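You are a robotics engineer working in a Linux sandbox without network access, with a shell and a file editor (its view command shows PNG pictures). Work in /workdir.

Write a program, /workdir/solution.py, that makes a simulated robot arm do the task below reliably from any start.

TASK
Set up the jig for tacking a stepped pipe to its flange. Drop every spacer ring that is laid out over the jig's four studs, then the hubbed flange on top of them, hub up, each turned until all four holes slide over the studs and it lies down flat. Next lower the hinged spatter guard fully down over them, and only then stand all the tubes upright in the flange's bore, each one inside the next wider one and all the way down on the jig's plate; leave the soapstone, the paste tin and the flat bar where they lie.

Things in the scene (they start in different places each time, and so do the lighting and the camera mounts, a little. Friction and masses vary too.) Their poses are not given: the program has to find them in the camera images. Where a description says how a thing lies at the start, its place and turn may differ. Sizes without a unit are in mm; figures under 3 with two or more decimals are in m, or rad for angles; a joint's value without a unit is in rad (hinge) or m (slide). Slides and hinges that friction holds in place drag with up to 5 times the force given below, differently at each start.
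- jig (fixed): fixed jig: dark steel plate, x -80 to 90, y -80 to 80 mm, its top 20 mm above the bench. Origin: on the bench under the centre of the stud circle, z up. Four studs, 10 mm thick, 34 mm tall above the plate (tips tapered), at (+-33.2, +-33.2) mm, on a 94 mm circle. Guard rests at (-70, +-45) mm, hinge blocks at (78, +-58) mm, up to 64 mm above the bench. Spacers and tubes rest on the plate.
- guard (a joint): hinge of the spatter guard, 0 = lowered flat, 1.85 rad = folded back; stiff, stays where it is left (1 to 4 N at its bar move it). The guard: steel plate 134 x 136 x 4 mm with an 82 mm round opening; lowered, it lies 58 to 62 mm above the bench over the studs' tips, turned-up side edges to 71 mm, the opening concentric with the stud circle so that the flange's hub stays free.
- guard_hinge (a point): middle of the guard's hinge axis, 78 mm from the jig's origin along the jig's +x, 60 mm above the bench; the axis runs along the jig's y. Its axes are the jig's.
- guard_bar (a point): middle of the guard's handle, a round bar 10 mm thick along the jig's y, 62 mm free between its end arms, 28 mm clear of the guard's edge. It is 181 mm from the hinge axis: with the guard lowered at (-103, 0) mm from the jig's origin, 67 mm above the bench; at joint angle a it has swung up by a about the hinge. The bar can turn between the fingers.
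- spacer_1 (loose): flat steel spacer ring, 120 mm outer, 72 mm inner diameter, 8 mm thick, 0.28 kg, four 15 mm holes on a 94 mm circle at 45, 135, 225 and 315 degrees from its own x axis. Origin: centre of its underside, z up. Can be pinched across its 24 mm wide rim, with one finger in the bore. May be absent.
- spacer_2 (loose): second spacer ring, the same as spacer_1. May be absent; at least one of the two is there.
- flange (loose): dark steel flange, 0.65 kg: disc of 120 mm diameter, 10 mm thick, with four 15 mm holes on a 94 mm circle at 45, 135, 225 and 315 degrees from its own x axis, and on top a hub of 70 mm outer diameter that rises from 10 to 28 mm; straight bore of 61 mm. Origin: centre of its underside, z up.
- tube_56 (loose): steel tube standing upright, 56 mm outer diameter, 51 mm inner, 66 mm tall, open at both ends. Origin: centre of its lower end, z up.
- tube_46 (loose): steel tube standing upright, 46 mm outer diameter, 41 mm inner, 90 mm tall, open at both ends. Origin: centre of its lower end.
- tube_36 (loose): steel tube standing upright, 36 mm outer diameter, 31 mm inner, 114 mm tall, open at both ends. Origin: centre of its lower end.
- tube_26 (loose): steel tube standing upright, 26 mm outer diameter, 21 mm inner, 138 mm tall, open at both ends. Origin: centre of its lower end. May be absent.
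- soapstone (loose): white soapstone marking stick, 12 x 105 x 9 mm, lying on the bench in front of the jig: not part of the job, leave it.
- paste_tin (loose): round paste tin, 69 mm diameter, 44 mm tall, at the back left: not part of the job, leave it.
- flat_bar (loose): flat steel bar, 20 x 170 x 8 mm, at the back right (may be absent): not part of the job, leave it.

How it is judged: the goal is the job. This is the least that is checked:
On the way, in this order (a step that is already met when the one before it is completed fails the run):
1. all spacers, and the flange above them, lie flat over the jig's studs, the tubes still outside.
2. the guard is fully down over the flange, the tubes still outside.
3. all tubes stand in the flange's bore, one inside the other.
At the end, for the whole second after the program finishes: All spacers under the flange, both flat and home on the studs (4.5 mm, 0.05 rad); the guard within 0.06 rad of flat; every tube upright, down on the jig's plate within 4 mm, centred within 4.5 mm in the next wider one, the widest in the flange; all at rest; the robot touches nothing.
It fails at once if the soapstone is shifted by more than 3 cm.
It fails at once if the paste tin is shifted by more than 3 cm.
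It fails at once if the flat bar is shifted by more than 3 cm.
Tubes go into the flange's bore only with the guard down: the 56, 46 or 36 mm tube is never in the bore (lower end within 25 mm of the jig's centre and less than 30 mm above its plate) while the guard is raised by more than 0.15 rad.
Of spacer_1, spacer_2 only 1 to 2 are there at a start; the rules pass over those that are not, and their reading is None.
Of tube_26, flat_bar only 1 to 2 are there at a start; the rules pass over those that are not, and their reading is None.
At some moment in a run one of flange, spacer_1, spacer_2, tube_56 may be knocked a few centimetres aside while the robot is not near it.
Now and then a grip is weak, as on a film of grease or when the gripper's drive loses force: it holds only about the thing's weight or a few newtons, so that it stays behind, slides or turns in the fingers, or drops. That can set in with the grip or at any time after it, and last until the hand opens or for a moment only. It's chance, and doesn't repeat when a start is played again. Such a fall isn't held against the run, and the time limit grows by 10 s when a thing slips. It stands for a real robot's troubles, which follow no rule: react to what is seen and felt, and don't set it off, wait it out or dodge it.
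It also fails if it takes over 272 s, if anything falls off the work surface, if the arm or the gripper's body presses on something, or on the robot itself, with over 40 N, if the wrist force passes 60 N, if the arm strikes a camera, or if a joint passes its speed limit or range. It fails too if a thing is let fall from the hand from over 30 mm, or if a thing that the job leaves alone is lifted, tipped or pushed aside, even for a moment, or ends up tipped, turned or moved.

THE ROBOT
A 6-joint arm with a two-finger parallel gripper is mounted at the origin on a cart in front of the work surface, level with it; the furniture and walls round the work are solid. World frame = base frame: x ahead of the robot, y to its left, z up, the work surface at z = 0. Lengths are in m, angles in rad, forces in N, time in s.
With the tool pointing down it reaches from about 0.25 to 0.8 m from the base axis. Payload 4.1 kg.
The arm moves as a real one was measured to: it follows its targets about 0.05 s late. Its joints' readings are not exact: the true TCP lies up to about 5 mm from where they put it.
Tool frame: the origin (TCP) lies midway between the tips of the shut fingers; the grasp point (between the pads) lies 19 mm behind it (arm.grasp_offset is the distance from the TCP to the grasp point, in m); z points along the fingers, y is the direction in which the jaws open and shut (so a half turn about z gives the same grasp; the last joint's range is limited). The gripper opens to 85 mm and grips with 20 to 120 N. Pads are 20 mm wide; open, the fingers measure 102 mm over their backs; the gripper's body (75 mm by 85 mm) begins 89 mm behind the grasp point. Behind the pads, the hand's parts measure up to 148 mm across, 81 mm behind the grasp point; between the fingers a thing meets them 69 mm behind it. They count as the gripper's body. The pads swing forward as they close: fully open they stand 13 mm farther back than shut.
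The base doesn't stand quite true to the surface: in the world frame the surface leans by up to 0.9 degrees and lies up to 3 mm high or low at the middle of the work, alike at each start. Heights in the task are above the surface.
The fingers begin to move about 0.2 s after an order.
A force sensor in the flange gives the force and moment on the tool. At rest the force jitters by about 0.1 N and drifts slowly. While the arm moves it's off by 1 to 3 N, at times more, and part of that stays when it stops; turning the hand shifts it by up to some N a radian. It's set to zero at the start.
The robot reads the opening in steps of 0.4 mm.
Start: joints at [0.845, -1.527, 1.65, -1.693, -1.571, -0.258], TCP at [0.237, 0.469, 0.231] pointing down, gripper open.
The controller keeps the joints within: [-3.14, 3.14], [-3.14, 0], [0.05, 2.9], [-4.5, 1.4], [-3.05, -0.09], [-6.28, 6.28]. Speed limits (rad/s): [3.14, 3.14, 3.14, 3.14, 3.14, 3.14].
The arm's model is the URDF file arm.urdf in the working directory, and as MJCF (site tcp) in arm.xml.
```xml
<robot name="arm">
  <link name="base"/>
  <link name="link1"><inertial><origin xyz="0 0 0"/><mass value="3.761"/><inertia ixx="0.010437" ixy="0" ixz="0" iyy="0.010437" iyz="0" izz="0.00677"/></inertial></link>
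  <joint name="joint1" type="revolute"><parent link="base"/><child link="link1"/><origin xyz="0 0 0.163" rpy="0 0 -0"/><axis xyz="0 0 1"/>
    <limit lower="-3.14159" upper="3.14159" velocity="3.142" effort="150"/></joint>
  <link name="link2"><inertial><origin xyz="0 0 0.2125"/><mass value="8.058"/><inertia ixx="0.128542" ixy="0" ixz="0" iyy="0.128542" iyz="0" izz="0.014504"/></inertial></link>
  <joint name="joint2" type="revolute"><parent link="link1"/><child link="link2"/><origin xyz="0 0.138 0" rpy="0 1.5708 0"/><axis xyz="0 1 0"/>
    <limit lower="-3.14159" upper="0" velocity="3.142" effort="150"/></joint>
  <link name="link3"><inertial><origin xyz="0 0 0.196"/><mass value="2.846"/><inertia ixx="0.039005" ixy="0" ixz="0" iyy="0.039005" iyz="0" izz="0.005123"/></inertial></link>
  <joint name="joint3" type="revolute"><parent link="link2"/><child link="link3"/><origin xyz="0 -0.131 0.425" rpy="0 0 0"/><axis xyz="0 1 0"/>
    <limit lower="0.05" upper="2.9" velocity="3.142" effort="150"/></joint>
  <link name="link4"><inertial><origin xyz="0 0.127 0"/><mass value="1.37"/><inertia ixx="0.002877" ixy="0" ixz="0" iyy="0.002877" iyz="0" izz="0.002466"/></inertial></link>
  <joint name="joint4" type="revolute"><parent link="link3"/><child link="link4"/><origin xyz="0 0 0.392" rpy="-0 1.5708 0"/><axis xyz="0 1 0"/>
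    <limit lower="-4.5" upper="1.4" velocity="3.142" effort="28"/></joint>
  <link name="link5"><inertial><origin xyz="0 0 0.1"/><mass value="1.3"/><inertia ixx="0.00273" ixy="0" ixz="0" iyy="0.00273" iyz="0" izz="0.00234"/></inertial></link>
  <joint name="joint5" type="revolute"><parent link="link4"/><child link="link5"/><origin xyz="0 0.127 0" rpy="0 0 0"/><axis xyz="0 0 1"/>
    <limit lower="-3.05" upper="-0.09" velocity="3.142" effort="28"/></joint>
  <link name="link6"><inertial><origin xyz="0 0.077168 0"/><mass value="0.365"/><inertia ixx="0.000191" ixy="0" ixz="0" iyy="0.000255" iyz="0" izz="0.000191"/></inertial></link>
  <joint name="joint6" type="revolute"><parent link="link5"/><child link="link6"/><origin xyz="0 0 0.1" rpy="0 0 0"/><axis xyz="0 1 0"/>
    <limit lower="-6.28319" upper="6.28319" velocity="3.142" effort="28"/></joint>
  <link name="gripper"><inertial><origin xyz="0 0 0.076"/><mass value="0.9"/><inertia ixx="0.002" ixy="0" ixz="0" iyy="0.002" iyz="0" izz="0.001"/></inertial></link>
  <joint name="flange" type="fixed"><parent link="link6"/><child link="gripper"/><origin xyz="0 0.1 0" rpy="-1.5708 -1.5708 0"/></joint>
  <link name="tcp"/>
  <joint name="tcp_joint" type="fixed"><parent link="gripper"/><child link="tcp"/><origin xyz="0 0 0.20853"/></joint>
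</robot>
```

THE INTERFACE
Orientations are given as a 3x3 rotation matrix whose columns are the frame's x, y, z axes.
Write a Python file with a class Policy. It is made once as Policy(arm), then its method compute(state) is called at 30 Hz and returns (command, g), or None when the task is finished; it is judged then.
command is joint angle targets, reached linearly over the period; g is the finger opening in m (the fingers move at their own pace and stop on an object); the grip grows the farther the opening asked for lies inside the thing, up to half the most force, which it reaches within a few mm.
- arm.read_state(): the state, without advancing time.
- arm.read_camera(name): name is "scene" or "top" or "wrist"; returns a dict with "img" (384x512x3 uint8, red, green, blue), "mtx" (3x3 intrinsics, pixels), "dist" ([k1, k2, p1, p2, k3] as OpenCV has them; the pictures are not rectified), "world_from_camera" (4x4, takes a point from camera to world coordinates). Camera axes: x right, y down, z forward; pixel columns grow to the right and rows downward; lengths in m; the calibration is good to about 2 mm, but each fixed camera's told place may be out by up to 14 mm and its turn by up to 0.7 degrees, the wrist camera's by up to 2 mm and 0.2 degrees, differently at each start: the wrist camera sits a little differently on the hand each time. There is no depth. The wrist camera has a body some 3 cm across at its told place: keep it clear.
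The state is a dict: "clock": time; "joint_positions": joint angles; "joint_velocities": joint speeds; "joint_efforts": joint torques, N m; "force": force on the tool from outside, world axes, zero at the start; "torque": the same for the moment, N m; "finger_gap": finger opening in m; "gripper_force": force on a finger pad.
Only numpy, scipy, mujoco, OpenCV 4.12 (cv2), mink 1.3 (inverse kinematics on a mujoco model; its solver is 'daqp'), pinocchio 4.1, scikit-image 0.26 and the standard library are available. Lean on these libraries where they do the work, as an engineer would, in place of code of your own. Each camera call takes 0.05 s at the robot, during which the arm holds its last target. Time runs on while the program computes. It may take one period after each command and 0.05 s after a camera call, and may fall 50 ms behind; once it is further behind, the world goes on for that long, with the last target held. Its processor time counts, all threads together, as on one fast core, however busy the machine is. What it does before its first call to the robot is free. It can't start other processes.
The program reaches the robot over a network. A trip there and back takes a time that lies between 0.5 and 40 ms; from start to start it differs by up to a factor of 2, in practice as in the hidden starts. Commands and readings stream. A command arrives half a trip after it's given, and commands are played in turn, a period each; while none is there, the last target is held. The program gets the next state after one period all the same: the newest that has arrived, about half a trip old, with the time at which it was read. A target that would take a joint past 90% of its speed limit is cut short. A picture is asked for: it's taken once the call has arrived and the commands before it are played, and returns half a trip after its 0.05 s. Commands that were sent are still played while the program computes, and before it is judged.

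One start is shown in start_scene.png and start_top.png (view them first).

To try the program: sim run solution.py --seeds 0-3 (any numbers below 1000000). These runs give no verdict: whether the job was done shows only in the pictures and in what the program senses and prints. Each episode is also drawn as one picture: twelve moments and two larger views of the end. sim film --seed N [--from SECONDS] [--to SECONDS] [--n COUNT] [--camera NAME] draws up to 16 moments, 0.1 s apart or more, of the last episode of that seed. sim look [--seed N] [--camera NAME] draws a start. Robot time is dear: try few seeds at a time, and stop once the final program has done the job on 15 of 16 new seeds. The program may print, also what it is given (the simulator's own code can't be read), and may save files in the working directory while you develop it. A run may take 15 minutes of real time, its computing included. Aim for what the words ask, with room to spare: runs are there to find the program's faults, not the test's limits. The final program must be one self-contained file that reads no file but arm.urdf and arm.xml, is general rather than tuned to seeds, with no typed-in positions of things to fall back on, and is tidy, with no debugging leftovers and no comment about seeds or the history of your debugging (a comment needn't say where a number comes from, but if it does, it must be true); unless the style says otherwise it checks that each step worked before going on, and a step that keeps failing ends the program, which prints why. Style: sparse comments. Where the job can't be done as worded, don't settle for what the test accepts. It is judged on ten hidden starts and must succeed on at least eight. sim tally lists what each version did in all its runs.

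View /workdir/start_scene.png

View /workdir/start_top.png

```bash
cd /workdir; ls -la; cat arm.xml; sim --help; sim run --help; sim look --help; sim film --help; nproc; python -V
```

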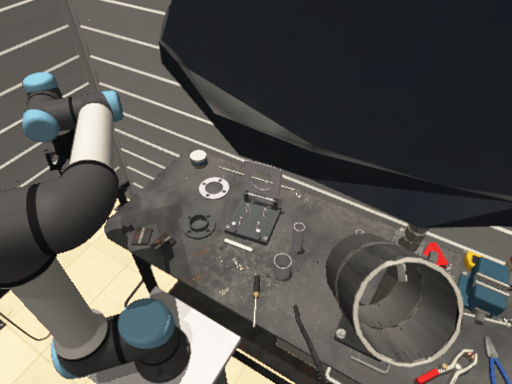

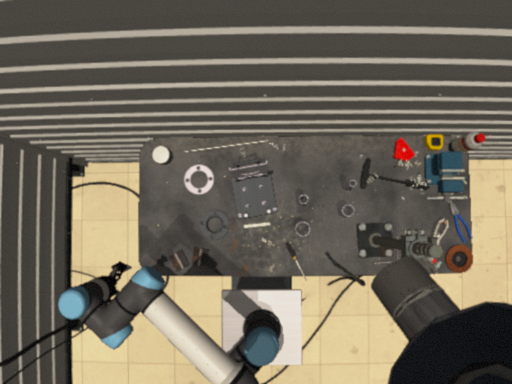

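```text
total 580
drwxr-xr-x  3 agent agent   4096 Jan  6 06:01 .
drwxr-xr-x 23 root  root    4096 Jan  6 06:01 ..
-rw-r--r--  1 agent agent   2854 Jan  1  1970 arm.urdf
-rw-r--r--  1 agent agent   1909 Jan  1  1970 arm.xml
drwxr-xr-x  2 agent agent   4096 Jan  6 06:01 pics
-rw-r--r--  1 agent agent 267373 Jan  1  1970 start_scene.png
-rw-r--r--  1 agent agent 300295 Jan  1  1970 start_top.png
<mujoco model="arm">
  <compiler angle="radian" eulerseq="XYZ"/>
  <worldbody>
    <body name="link1" pos="0 0 0.163" euler="0 0 -0">
      <joint name="joint1" axis="0 0 1" range="-3.14159 3.14159" armature="2.92"/>
      <inertial pos="0 0 0" mass="3.761" fullinertia="0.010437 0.010437 0.00677 0 0 0"/>
      <body name="link2" pos="0 0.138 0" euler="0 1.5708 0">
        <joint name="joint2" axis="0 1 0" range="-3.14159 0" armature="2.92"/>
        <inertial pos="0 0 0.2125" mass="8.058" fullinertia="0.128542 0.128542 0.014504 0 0 0"/>
        <body name="link3" pos="0 -0.131 0.425" euler="0 0 0">
          <joint name="joint3" axis="0 1 0" range="0.05 2.9" armature="2.59"/>
          <inertial pos="0 0 0.196" mass="2.846" fullinertia="0.039005 0.039005 0.005123 0 0 0"/>
          <body name="link4" pos="0 0 0.392" euler="-0 1.5708 0">
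            <joint name="joint4" axis="0 1 0" range="-4.5 1.4" armature="0.303"/>
            <inertial pos="0 0.127 0" mass="1.37" fullinertia="0.002877 0.002877 0.002466 0 0 0"/>
            <body name="link5" pos="0 0.127 0" euler="0 0 0">
              <joint name="joint5" axis="0 0 1" range="-3.05 -0.09" armature="0.298"/>
              <inertial pos="0 0 0.1" mass="1.3" fullinertia="0.00273 0.00273 0.00234 0 0 0"/>
              <body name="link6" pos="0 0 0.1" euler="0 0 0">
                <joint name="joint6" axis="0 1 0" range="-6.28319 6.28319" armature="0.292"/>
                <inertial pos="0 0.077168 0" mass="0.365" fullinertia="0.000191 0.000255 0.000191 0 0 0"/>
                <body name="gripper" pos="0 0.1 0" euler="-1.5708 -1.5708 0">
                  <inertial pos="0 0 0.076" mass="0.9" diaginertia="0.002 0.002 0.001"/>
                  <site name="tcp" pos="0 0 0.20853"/>
                </body>
              </body>
            </body>
          </body>
        </body>
      </body>
    </body>
  </worldbody>
</mujoco>usage: sim [-h] {run,look,film,tally} ...

positional arguments:
  {run,look,film,tally}

options:
  -h, --help            show this help message and exit
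usage: sim run [-h] [--seeds SEEDS] [--film] program

positional arguments:
  program

options:
  -h, --help     show this help message and exit
  --seeds SEEDS
  --film
usage: sim look [-h] [--seed SEED] [--camera CAMERA]

options:
  -h, --help       show this help message and exit
  --seed SEED
  --camera CAMERA
usage: sim film [-h] [--seed SEED] [--from START] [--to STOP] [--n N]
                [--camera CAMERA]

options:
  -h, --help       show this help message and exit
  --seed SEED
  --from START
  --to STOP
  --n N
  --camera CAMERA
4
Python 3.13.15
```

```bash
cd /workdir; for s in 0 1 2 3 4 5; do for c in top scene wrist; do sim look --seed $s --camera $c; done; done; ls pics; python -c "import matplotlib, PIL; print('ok')"
```

```text
picture: /workdir/pics/look_1.png
picture: /workdir/pics/look_2.png
picture: /workdir/pics/look_3.png
picture: /workdir/pics/look_4.png
picture: /workdir/pics/look_5.png
picture: /workdir/pics/look_6.png
picture: /workdir/pics/look_7.png
picture: /workdir/pics/look_8.png
picture: /workdir/pics/look_9.png
picture: /workdir/pics/look_10.png
picture: /workdir/pics/look_11.png
picture: /workdir/pics/look_12.png
picture: /workdir/pics/look_13.png
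picture: /workdir/pics/look_14.png
picture: /workdir/pics/look_15.png
picture: /workdir/pics/look_16.png
picture: /workdir/pics/look_17.png
picture: /workdir/pics/look_18.png
look_1.png
look_10.png
look_11.png
look_12.png
look_13.png
look_14.png
look_15.png
look_16.png
look_17.png
look_18.png
look_2.png
look_3.png
look_4.png
look_5.png
look_6.png
look_7.png
look_8.png
look_9.png
Traceback (most recent call last):
  File "<string>", line 1, in <module>
    import matplotlib, PIL; print('ok')
    ^^^^^^^^^^^^^^^^^^^^^^
ModuleNotFoundError: No module named 'matplotlib'
```

```bash
cd /workdir; cat > /tmp/m.py <<E
import cv2,numpy as np
ims=[cv2.imread(f'pics/look_{1+3*i}.png') for i in range(6)]
print(ims[0].shape)
c=[cv2.resize(i[110:300,120:420],None,fx=2.5,fy=2.5,interpolation=cv2.INTER_CUBIC) for i in ims]
cv2.imwrite('/tmp/a.png',np.vstack([np.hstack(c[2*k:2*k+2]) for k in range(3)]))
ims=[cv2.imread(f'pics/look_{2+3*i}.png') for i in range(6)]
c=[cv2.resize(i[130:320,120:420],None,fx=2.5,fy=2.5,interpolation=cv2.INTER_CUBIC) for i in ims]
cv2.imwrite('/tmp/b.png',np.vstack([np.hstack(c[2*k:2*k+2]) for k in range(3)]))
E
python /tmp/m.py
```

View /tmp/a.png

View /tmp/b.png

View /workdir/pics/look_3.png

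```text
(384, 512, 3)
```

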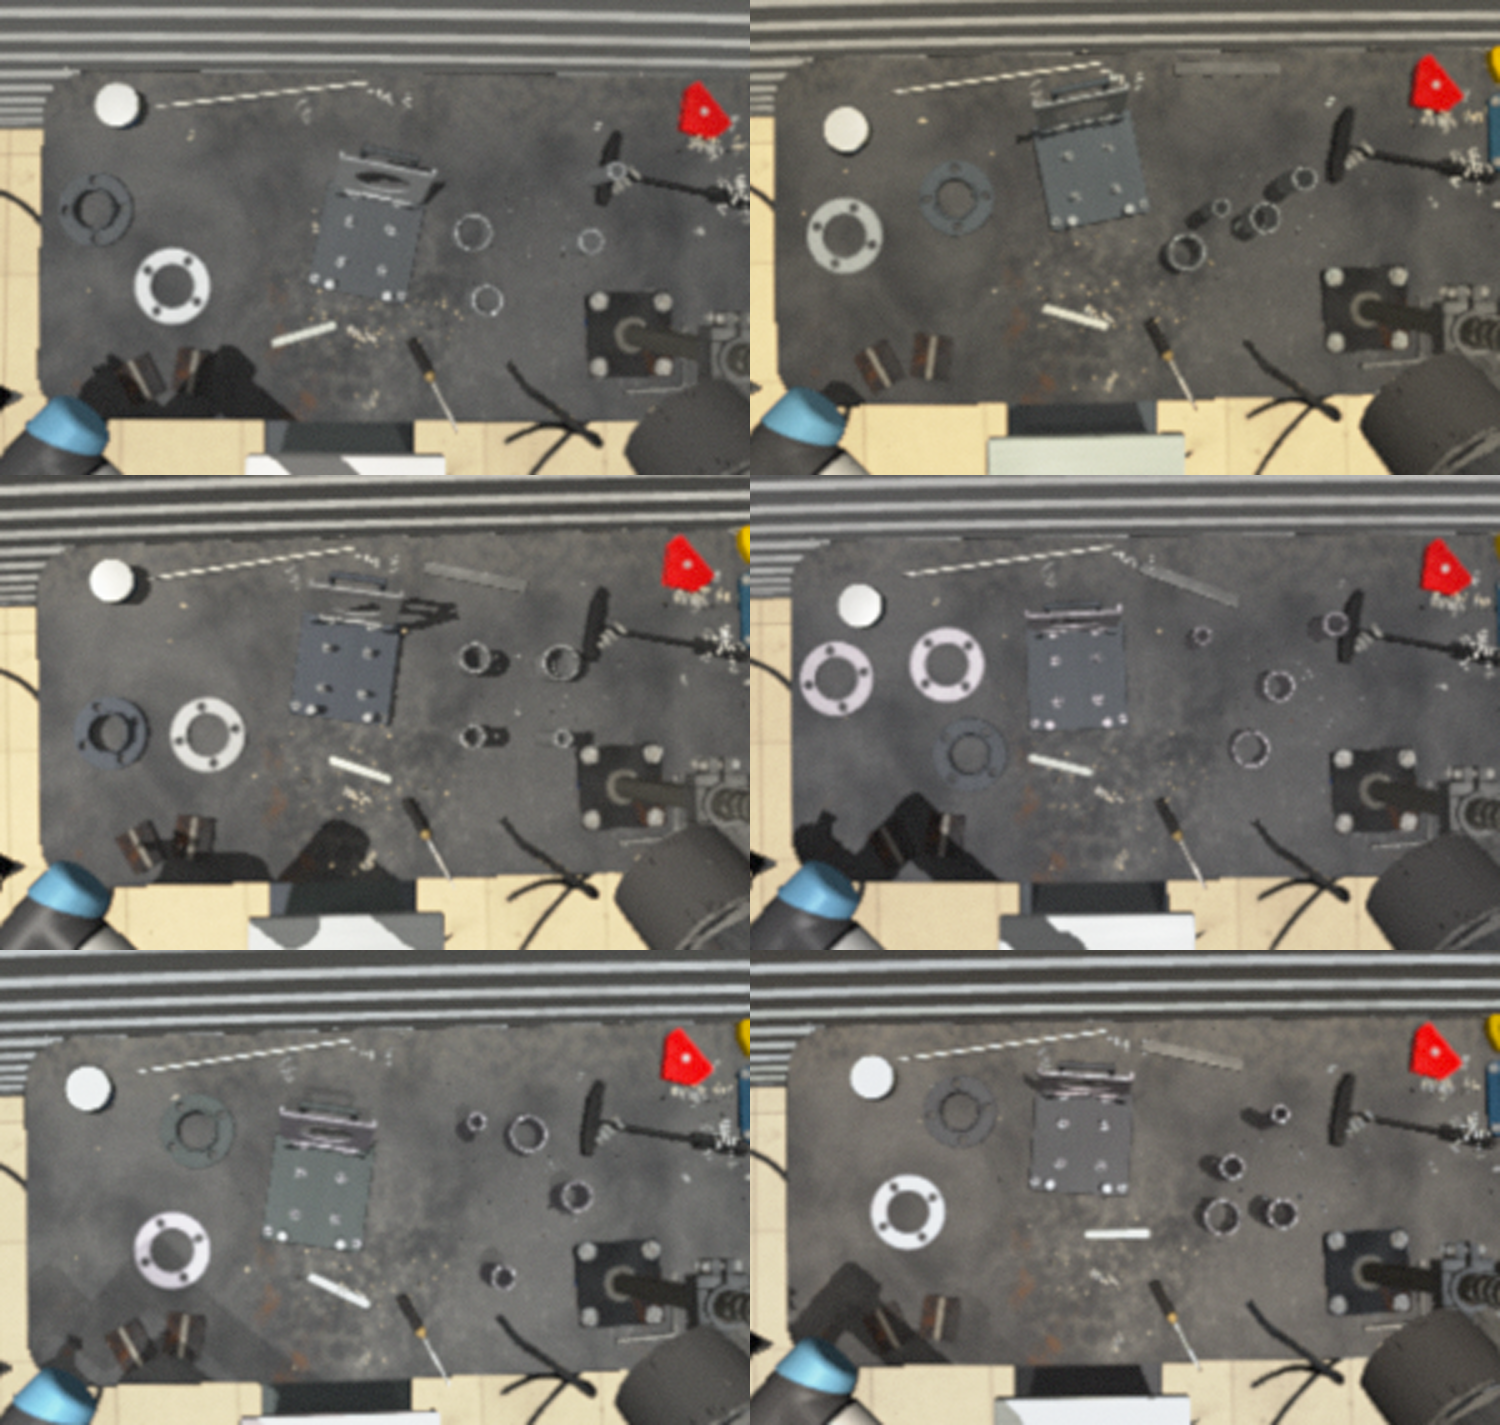

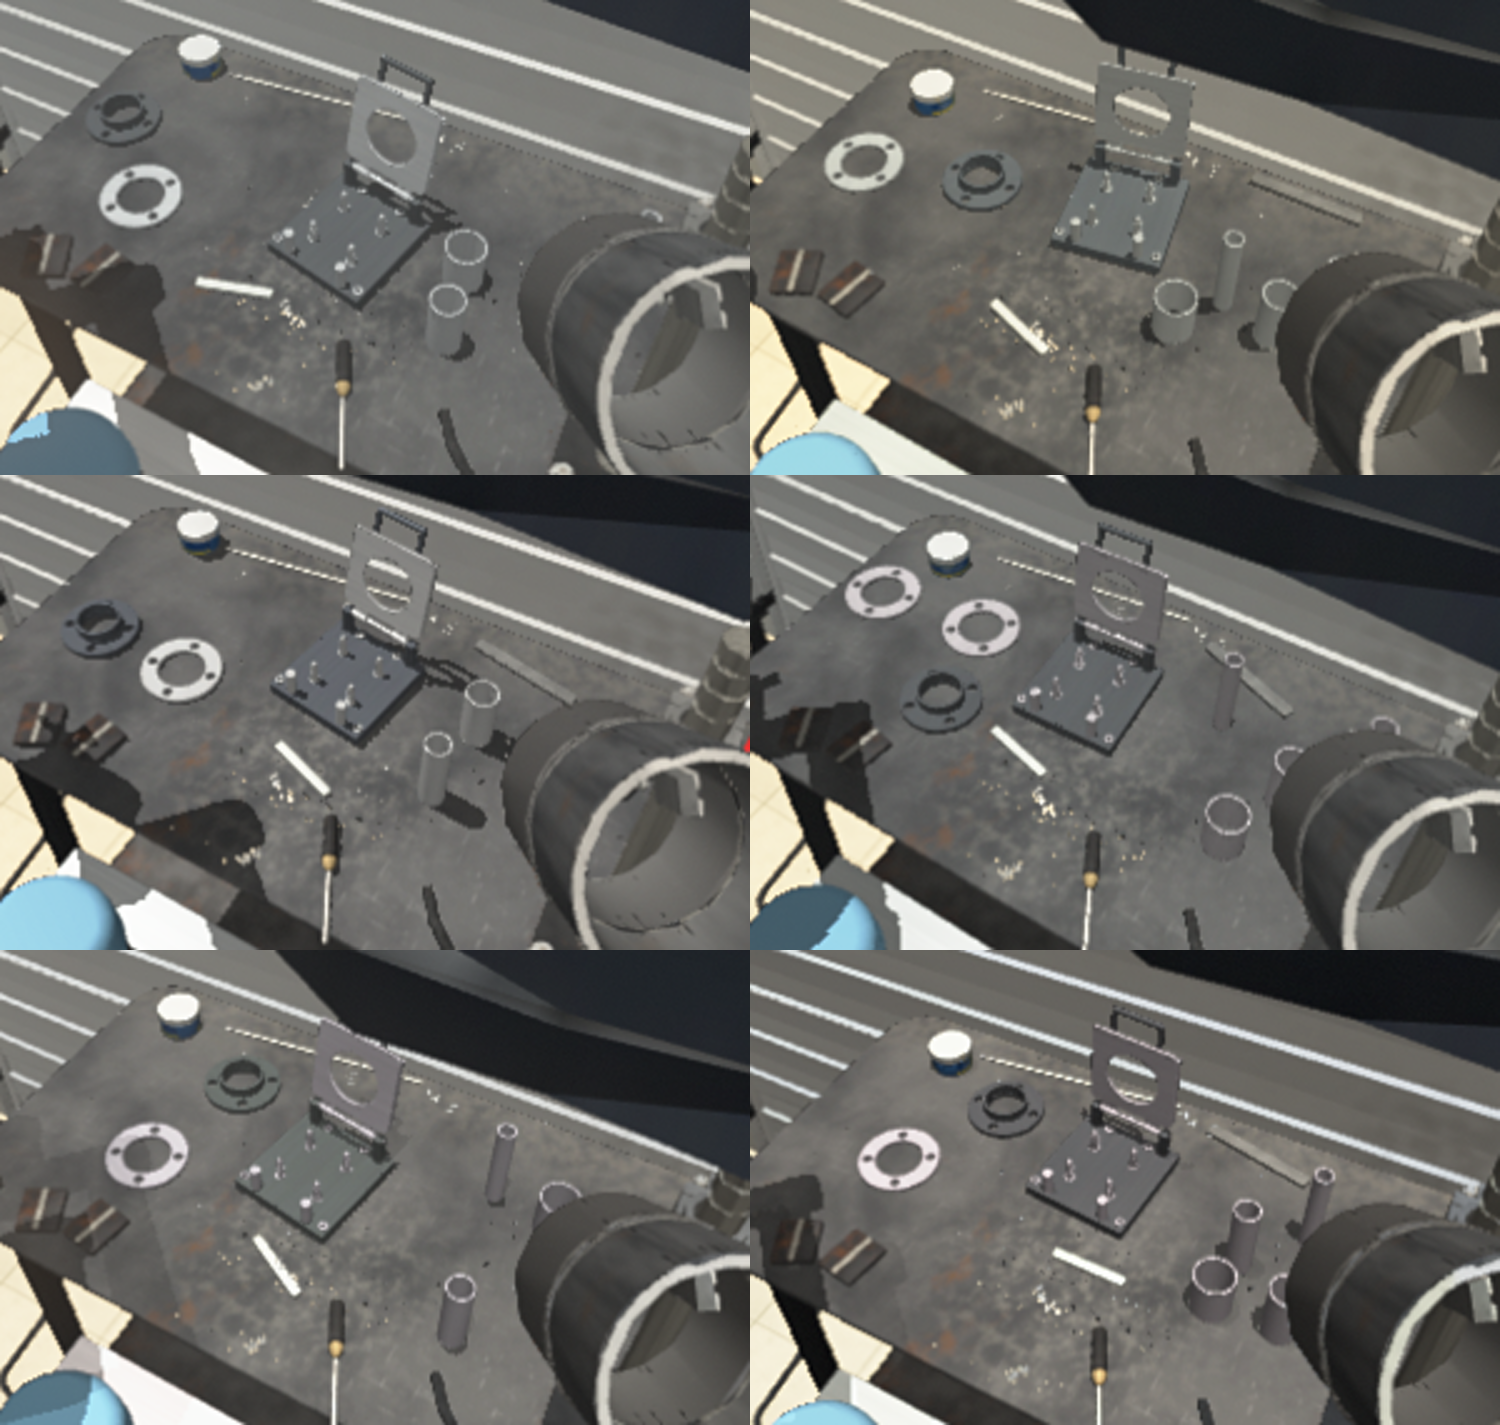

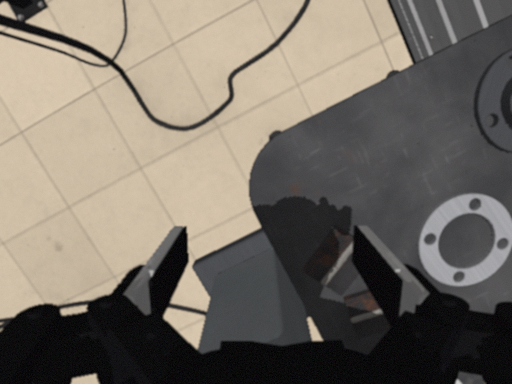

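```bash
cd /workdir; mkdir -p dev; cat > dev/p0.py <<E
import numpy as np, mujoco, pickle
np.set_printoptions(precision=4,suppress=True)
class Policy:
    def __init__(s,arm):
        s.arm=arm
        print([a for a in dir(arm) if a[0]!='_'], arm.grasp_offset)
    def compute(s,st):
        m=mujoco.MjModel.from_xml_path('arm.xml');d=mujoco.MjData(m)
        d.qpos[:]=st['joint_positions'];mujoco.mj_kinematics(m,d)
        T=np.eye(4);T[:3,:3]=d.site_xmat[0].reshape(3,3);T[:3,3]=d.site_xpos[0]
        print(st,T)
        o={}
        for n in ['scene','top','wrist']:
            c=s.arm.read_camera(n);o[n]=c
            print(n,c['mtx'],c['dist'],c['world_from_camera'],c.keys(),sep='\n')
        print(np.linalg.inv(T)@c['world_from_camera'])
        pickle.dump(o,open('dev/c0.pkl','wb'))
        return None
E
sim run dev/p0.py --seeds 0-1; sim tally
```

```text
seed 0: ran (1.53 s)
  peaks (forces smoothed over 0.04 s; joint_speed as a share of its limit): {'wrist_N': 0.02, 'joint_speed': 0.0}
  printed:
    ['Unreachable', 'grasp_offset', 'read_camera', 'read_state'] 0.0188
    {'clock': 0.0, 'joint_positions': array([ 0.8449, -1.5271,  1.6496, -1.6932, -1.5708, -0.2581]), 'joint_velocities': array([ 0.0019, -0.001 , -0.0019, -0.0015, -0.0017,  0.0004]), 'joint_efforts': array([ -0.1909, -25.253 , -22.9436,  -2.536 ,  -0.0199,   0.0088]), 'force': array([0., 0., 0.]), 'torque': array([-0.    , -0.0006,  0.0003]), 'gripper_force': 0.0, 'finger_gap': 0.085442} [[ 0.4509  0.8926 -0.0001  0.2367]
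     [ 0.8926 -0.4509 -0.0001  0.4686]
     [-0.0001 -0.     -1.      0.2311]
     [ 0.      0.      0.      1.    ]]
    scene
    [[355.5245   0.     255.6272]
     [  0.     355.5245 187.3404]
     [  0.       0.       1.    ]]
    [-0.0305  0.      0.      0.      0.    ]
    [[ 0.4672 -0.6482  0.6013 -0.1842]
     [-0.8832 -0.3104  0.3516 -0.4181]
     [-0.0412 -0.6953 -0.7176  0.9996]
     [ 0.      0.      0.      1.    ]]
    dict_keys(['img', 'mtx', 'dist', 'world_from_camera'])
    top
    [[364.4179   0.     251.7859]
     [  0.     364.4179 191.3908]
     [  0.       0.       1.    ]]
    [-0.0724  0.      0.      0.      0.    ]
    [[-0.003  -0.9989  0.0466  0.491 ]
     [-1.      0.0034  0.0086  0.0158]
     [-0.0087 -0.0466 -0.9989  1.4757]
     [ 0.      0.      0.      1.    ]]
    dict_keys(['img', 'mtx', 'dist', 'world_from_camera'])
    wrist
    [[359.0422   0.     260.2465]
     [  0.     359.0422 191.694 ]
     [  0.       0.       1.    ]]
    [-0.0544  0.      0.      0.      0.    ]
    [[ 0.8922 -0.4399 -0.1018  0.2626]
     [-0.4516 -0.87   -0.198   0.5303]
     [-0.0014  0.2226 -0.9749  0.4187]
     [ 0.      0.      0.      1.    ]]
    dict_keys(['img', 'mtx', 'dist', 'world_from_camera'])
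    [[-0.0007 -0.9749 -0.2225  0.0667]
     [ 1.     -0.0004 -0.0015 -0.0048]
     [ 0.0014 -0.2225  0.9749 -0.1876]
     [ 0.      0.      0.      1.    ]]
seed 1: ran (1.5 s)
  peaks (forces smoothed over 0.04 s; joint_speed as a share of its limit): {'wrist_N': 0.02, 'joint_speed': 0.0}
  printed:
    ['Unreachable', 'grasp_offset', 'read_camera', 'read_state'] 0.0188
    {'clock': 0.0, 'joint_positions': array([ 0.8449, -1.5271,  1.6496, -1.6932, -1.5708, -0.2581]), 'joint_velocities': array([-0.0001,  0.0004, -0.0015, -0.0004,  0.0037,  0.0029]), 'joint_efforts': array([ -0.1862, -25.2818, -22.9327,  -2.5327,   0.0045,   0.0205]), 'force': array([0., 0., 0.]), 'torque': array([0.0066, 0.0044, 0.0025]), 'gripper_force': 0.0, 'finger_gap': 0.085442} [[ 0.4509  0.8926 -0.0001  0.2367]
     [ 0.8926 -0.4509 -0.0001  0.4686]
     [-0.0001 -0.     -1.      0.2311]
     [ 0.      0.      0.      1.    ]]
    scene
    [[355.5245   0.     255.6272]
     [  0.     355.5245 187.3404]
     [  0.       0.       1.    ]]
    [-0.0305  0.      0.      0.      0.    ]
    [[ 0.4871 -0.6238  0.6112 -0.1646]
     [-0.8732 -0.3341  0.3548 -0.3973]
     [-0.0172 -0.7065 -0.7075  0.9947]
     [ 0.      0.      0.      1.    ]]
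    dict_keys(['img', 'mtx', 'dist', 'world_from_camera'])
    top
    [[364.4179   0.     251.7859]
     [  0.     364.4179 191.3908]
     [  0.       0.       1.    ]]
    [-0.0724  0.      0.      0.      0.    ]
    [[-0.019  -0.9996  0.0228  0.4809]
     [-0.9998  0.0192  0.0083  0.0083]
     [-0.0088 -0.0226 -0.9997  1.4649]
     [ 0.      0.      0.      1.    ]]
    dict_keys(['img', 'mtx', 'dist', 'world_from_camera'])
    wrist
    [[359.0422   0.     260.2465]
     [  0.     359.0422 191.694 ]
     [  0.       0.       1.    ]]
    [-0.0544  0.      0.      0.      0.    ]
    [[ 0.8922 -0.4399 -0.1018  0.2626]
     [-0.4516 -0.87   -0.198   0.5303]
     [-0.0014  0.2226 -0.9749  0.4187]
     [ 0.      0.      0.      1.    ]]
    dict_keys(['img', 'mtx', 'dist', 'world_from_camera'])
    [[-0.0007 -0.9749 -0.2225  0.0667]
     [ 1.     -0.0004 -0.0015 -0.0048]
     [ 0.0014 -0.2225  0.9749 -0.1876]
     [ 0.      0.      0.      1.    ]]
2 run
version 1, dev/p0.py: 2 runs, on seeds 0-1; peak wrist force 0 N, highest fall 0 mm, largest shift of a thing to be left alone 0 mm
The program as it stands hasn't run.
```

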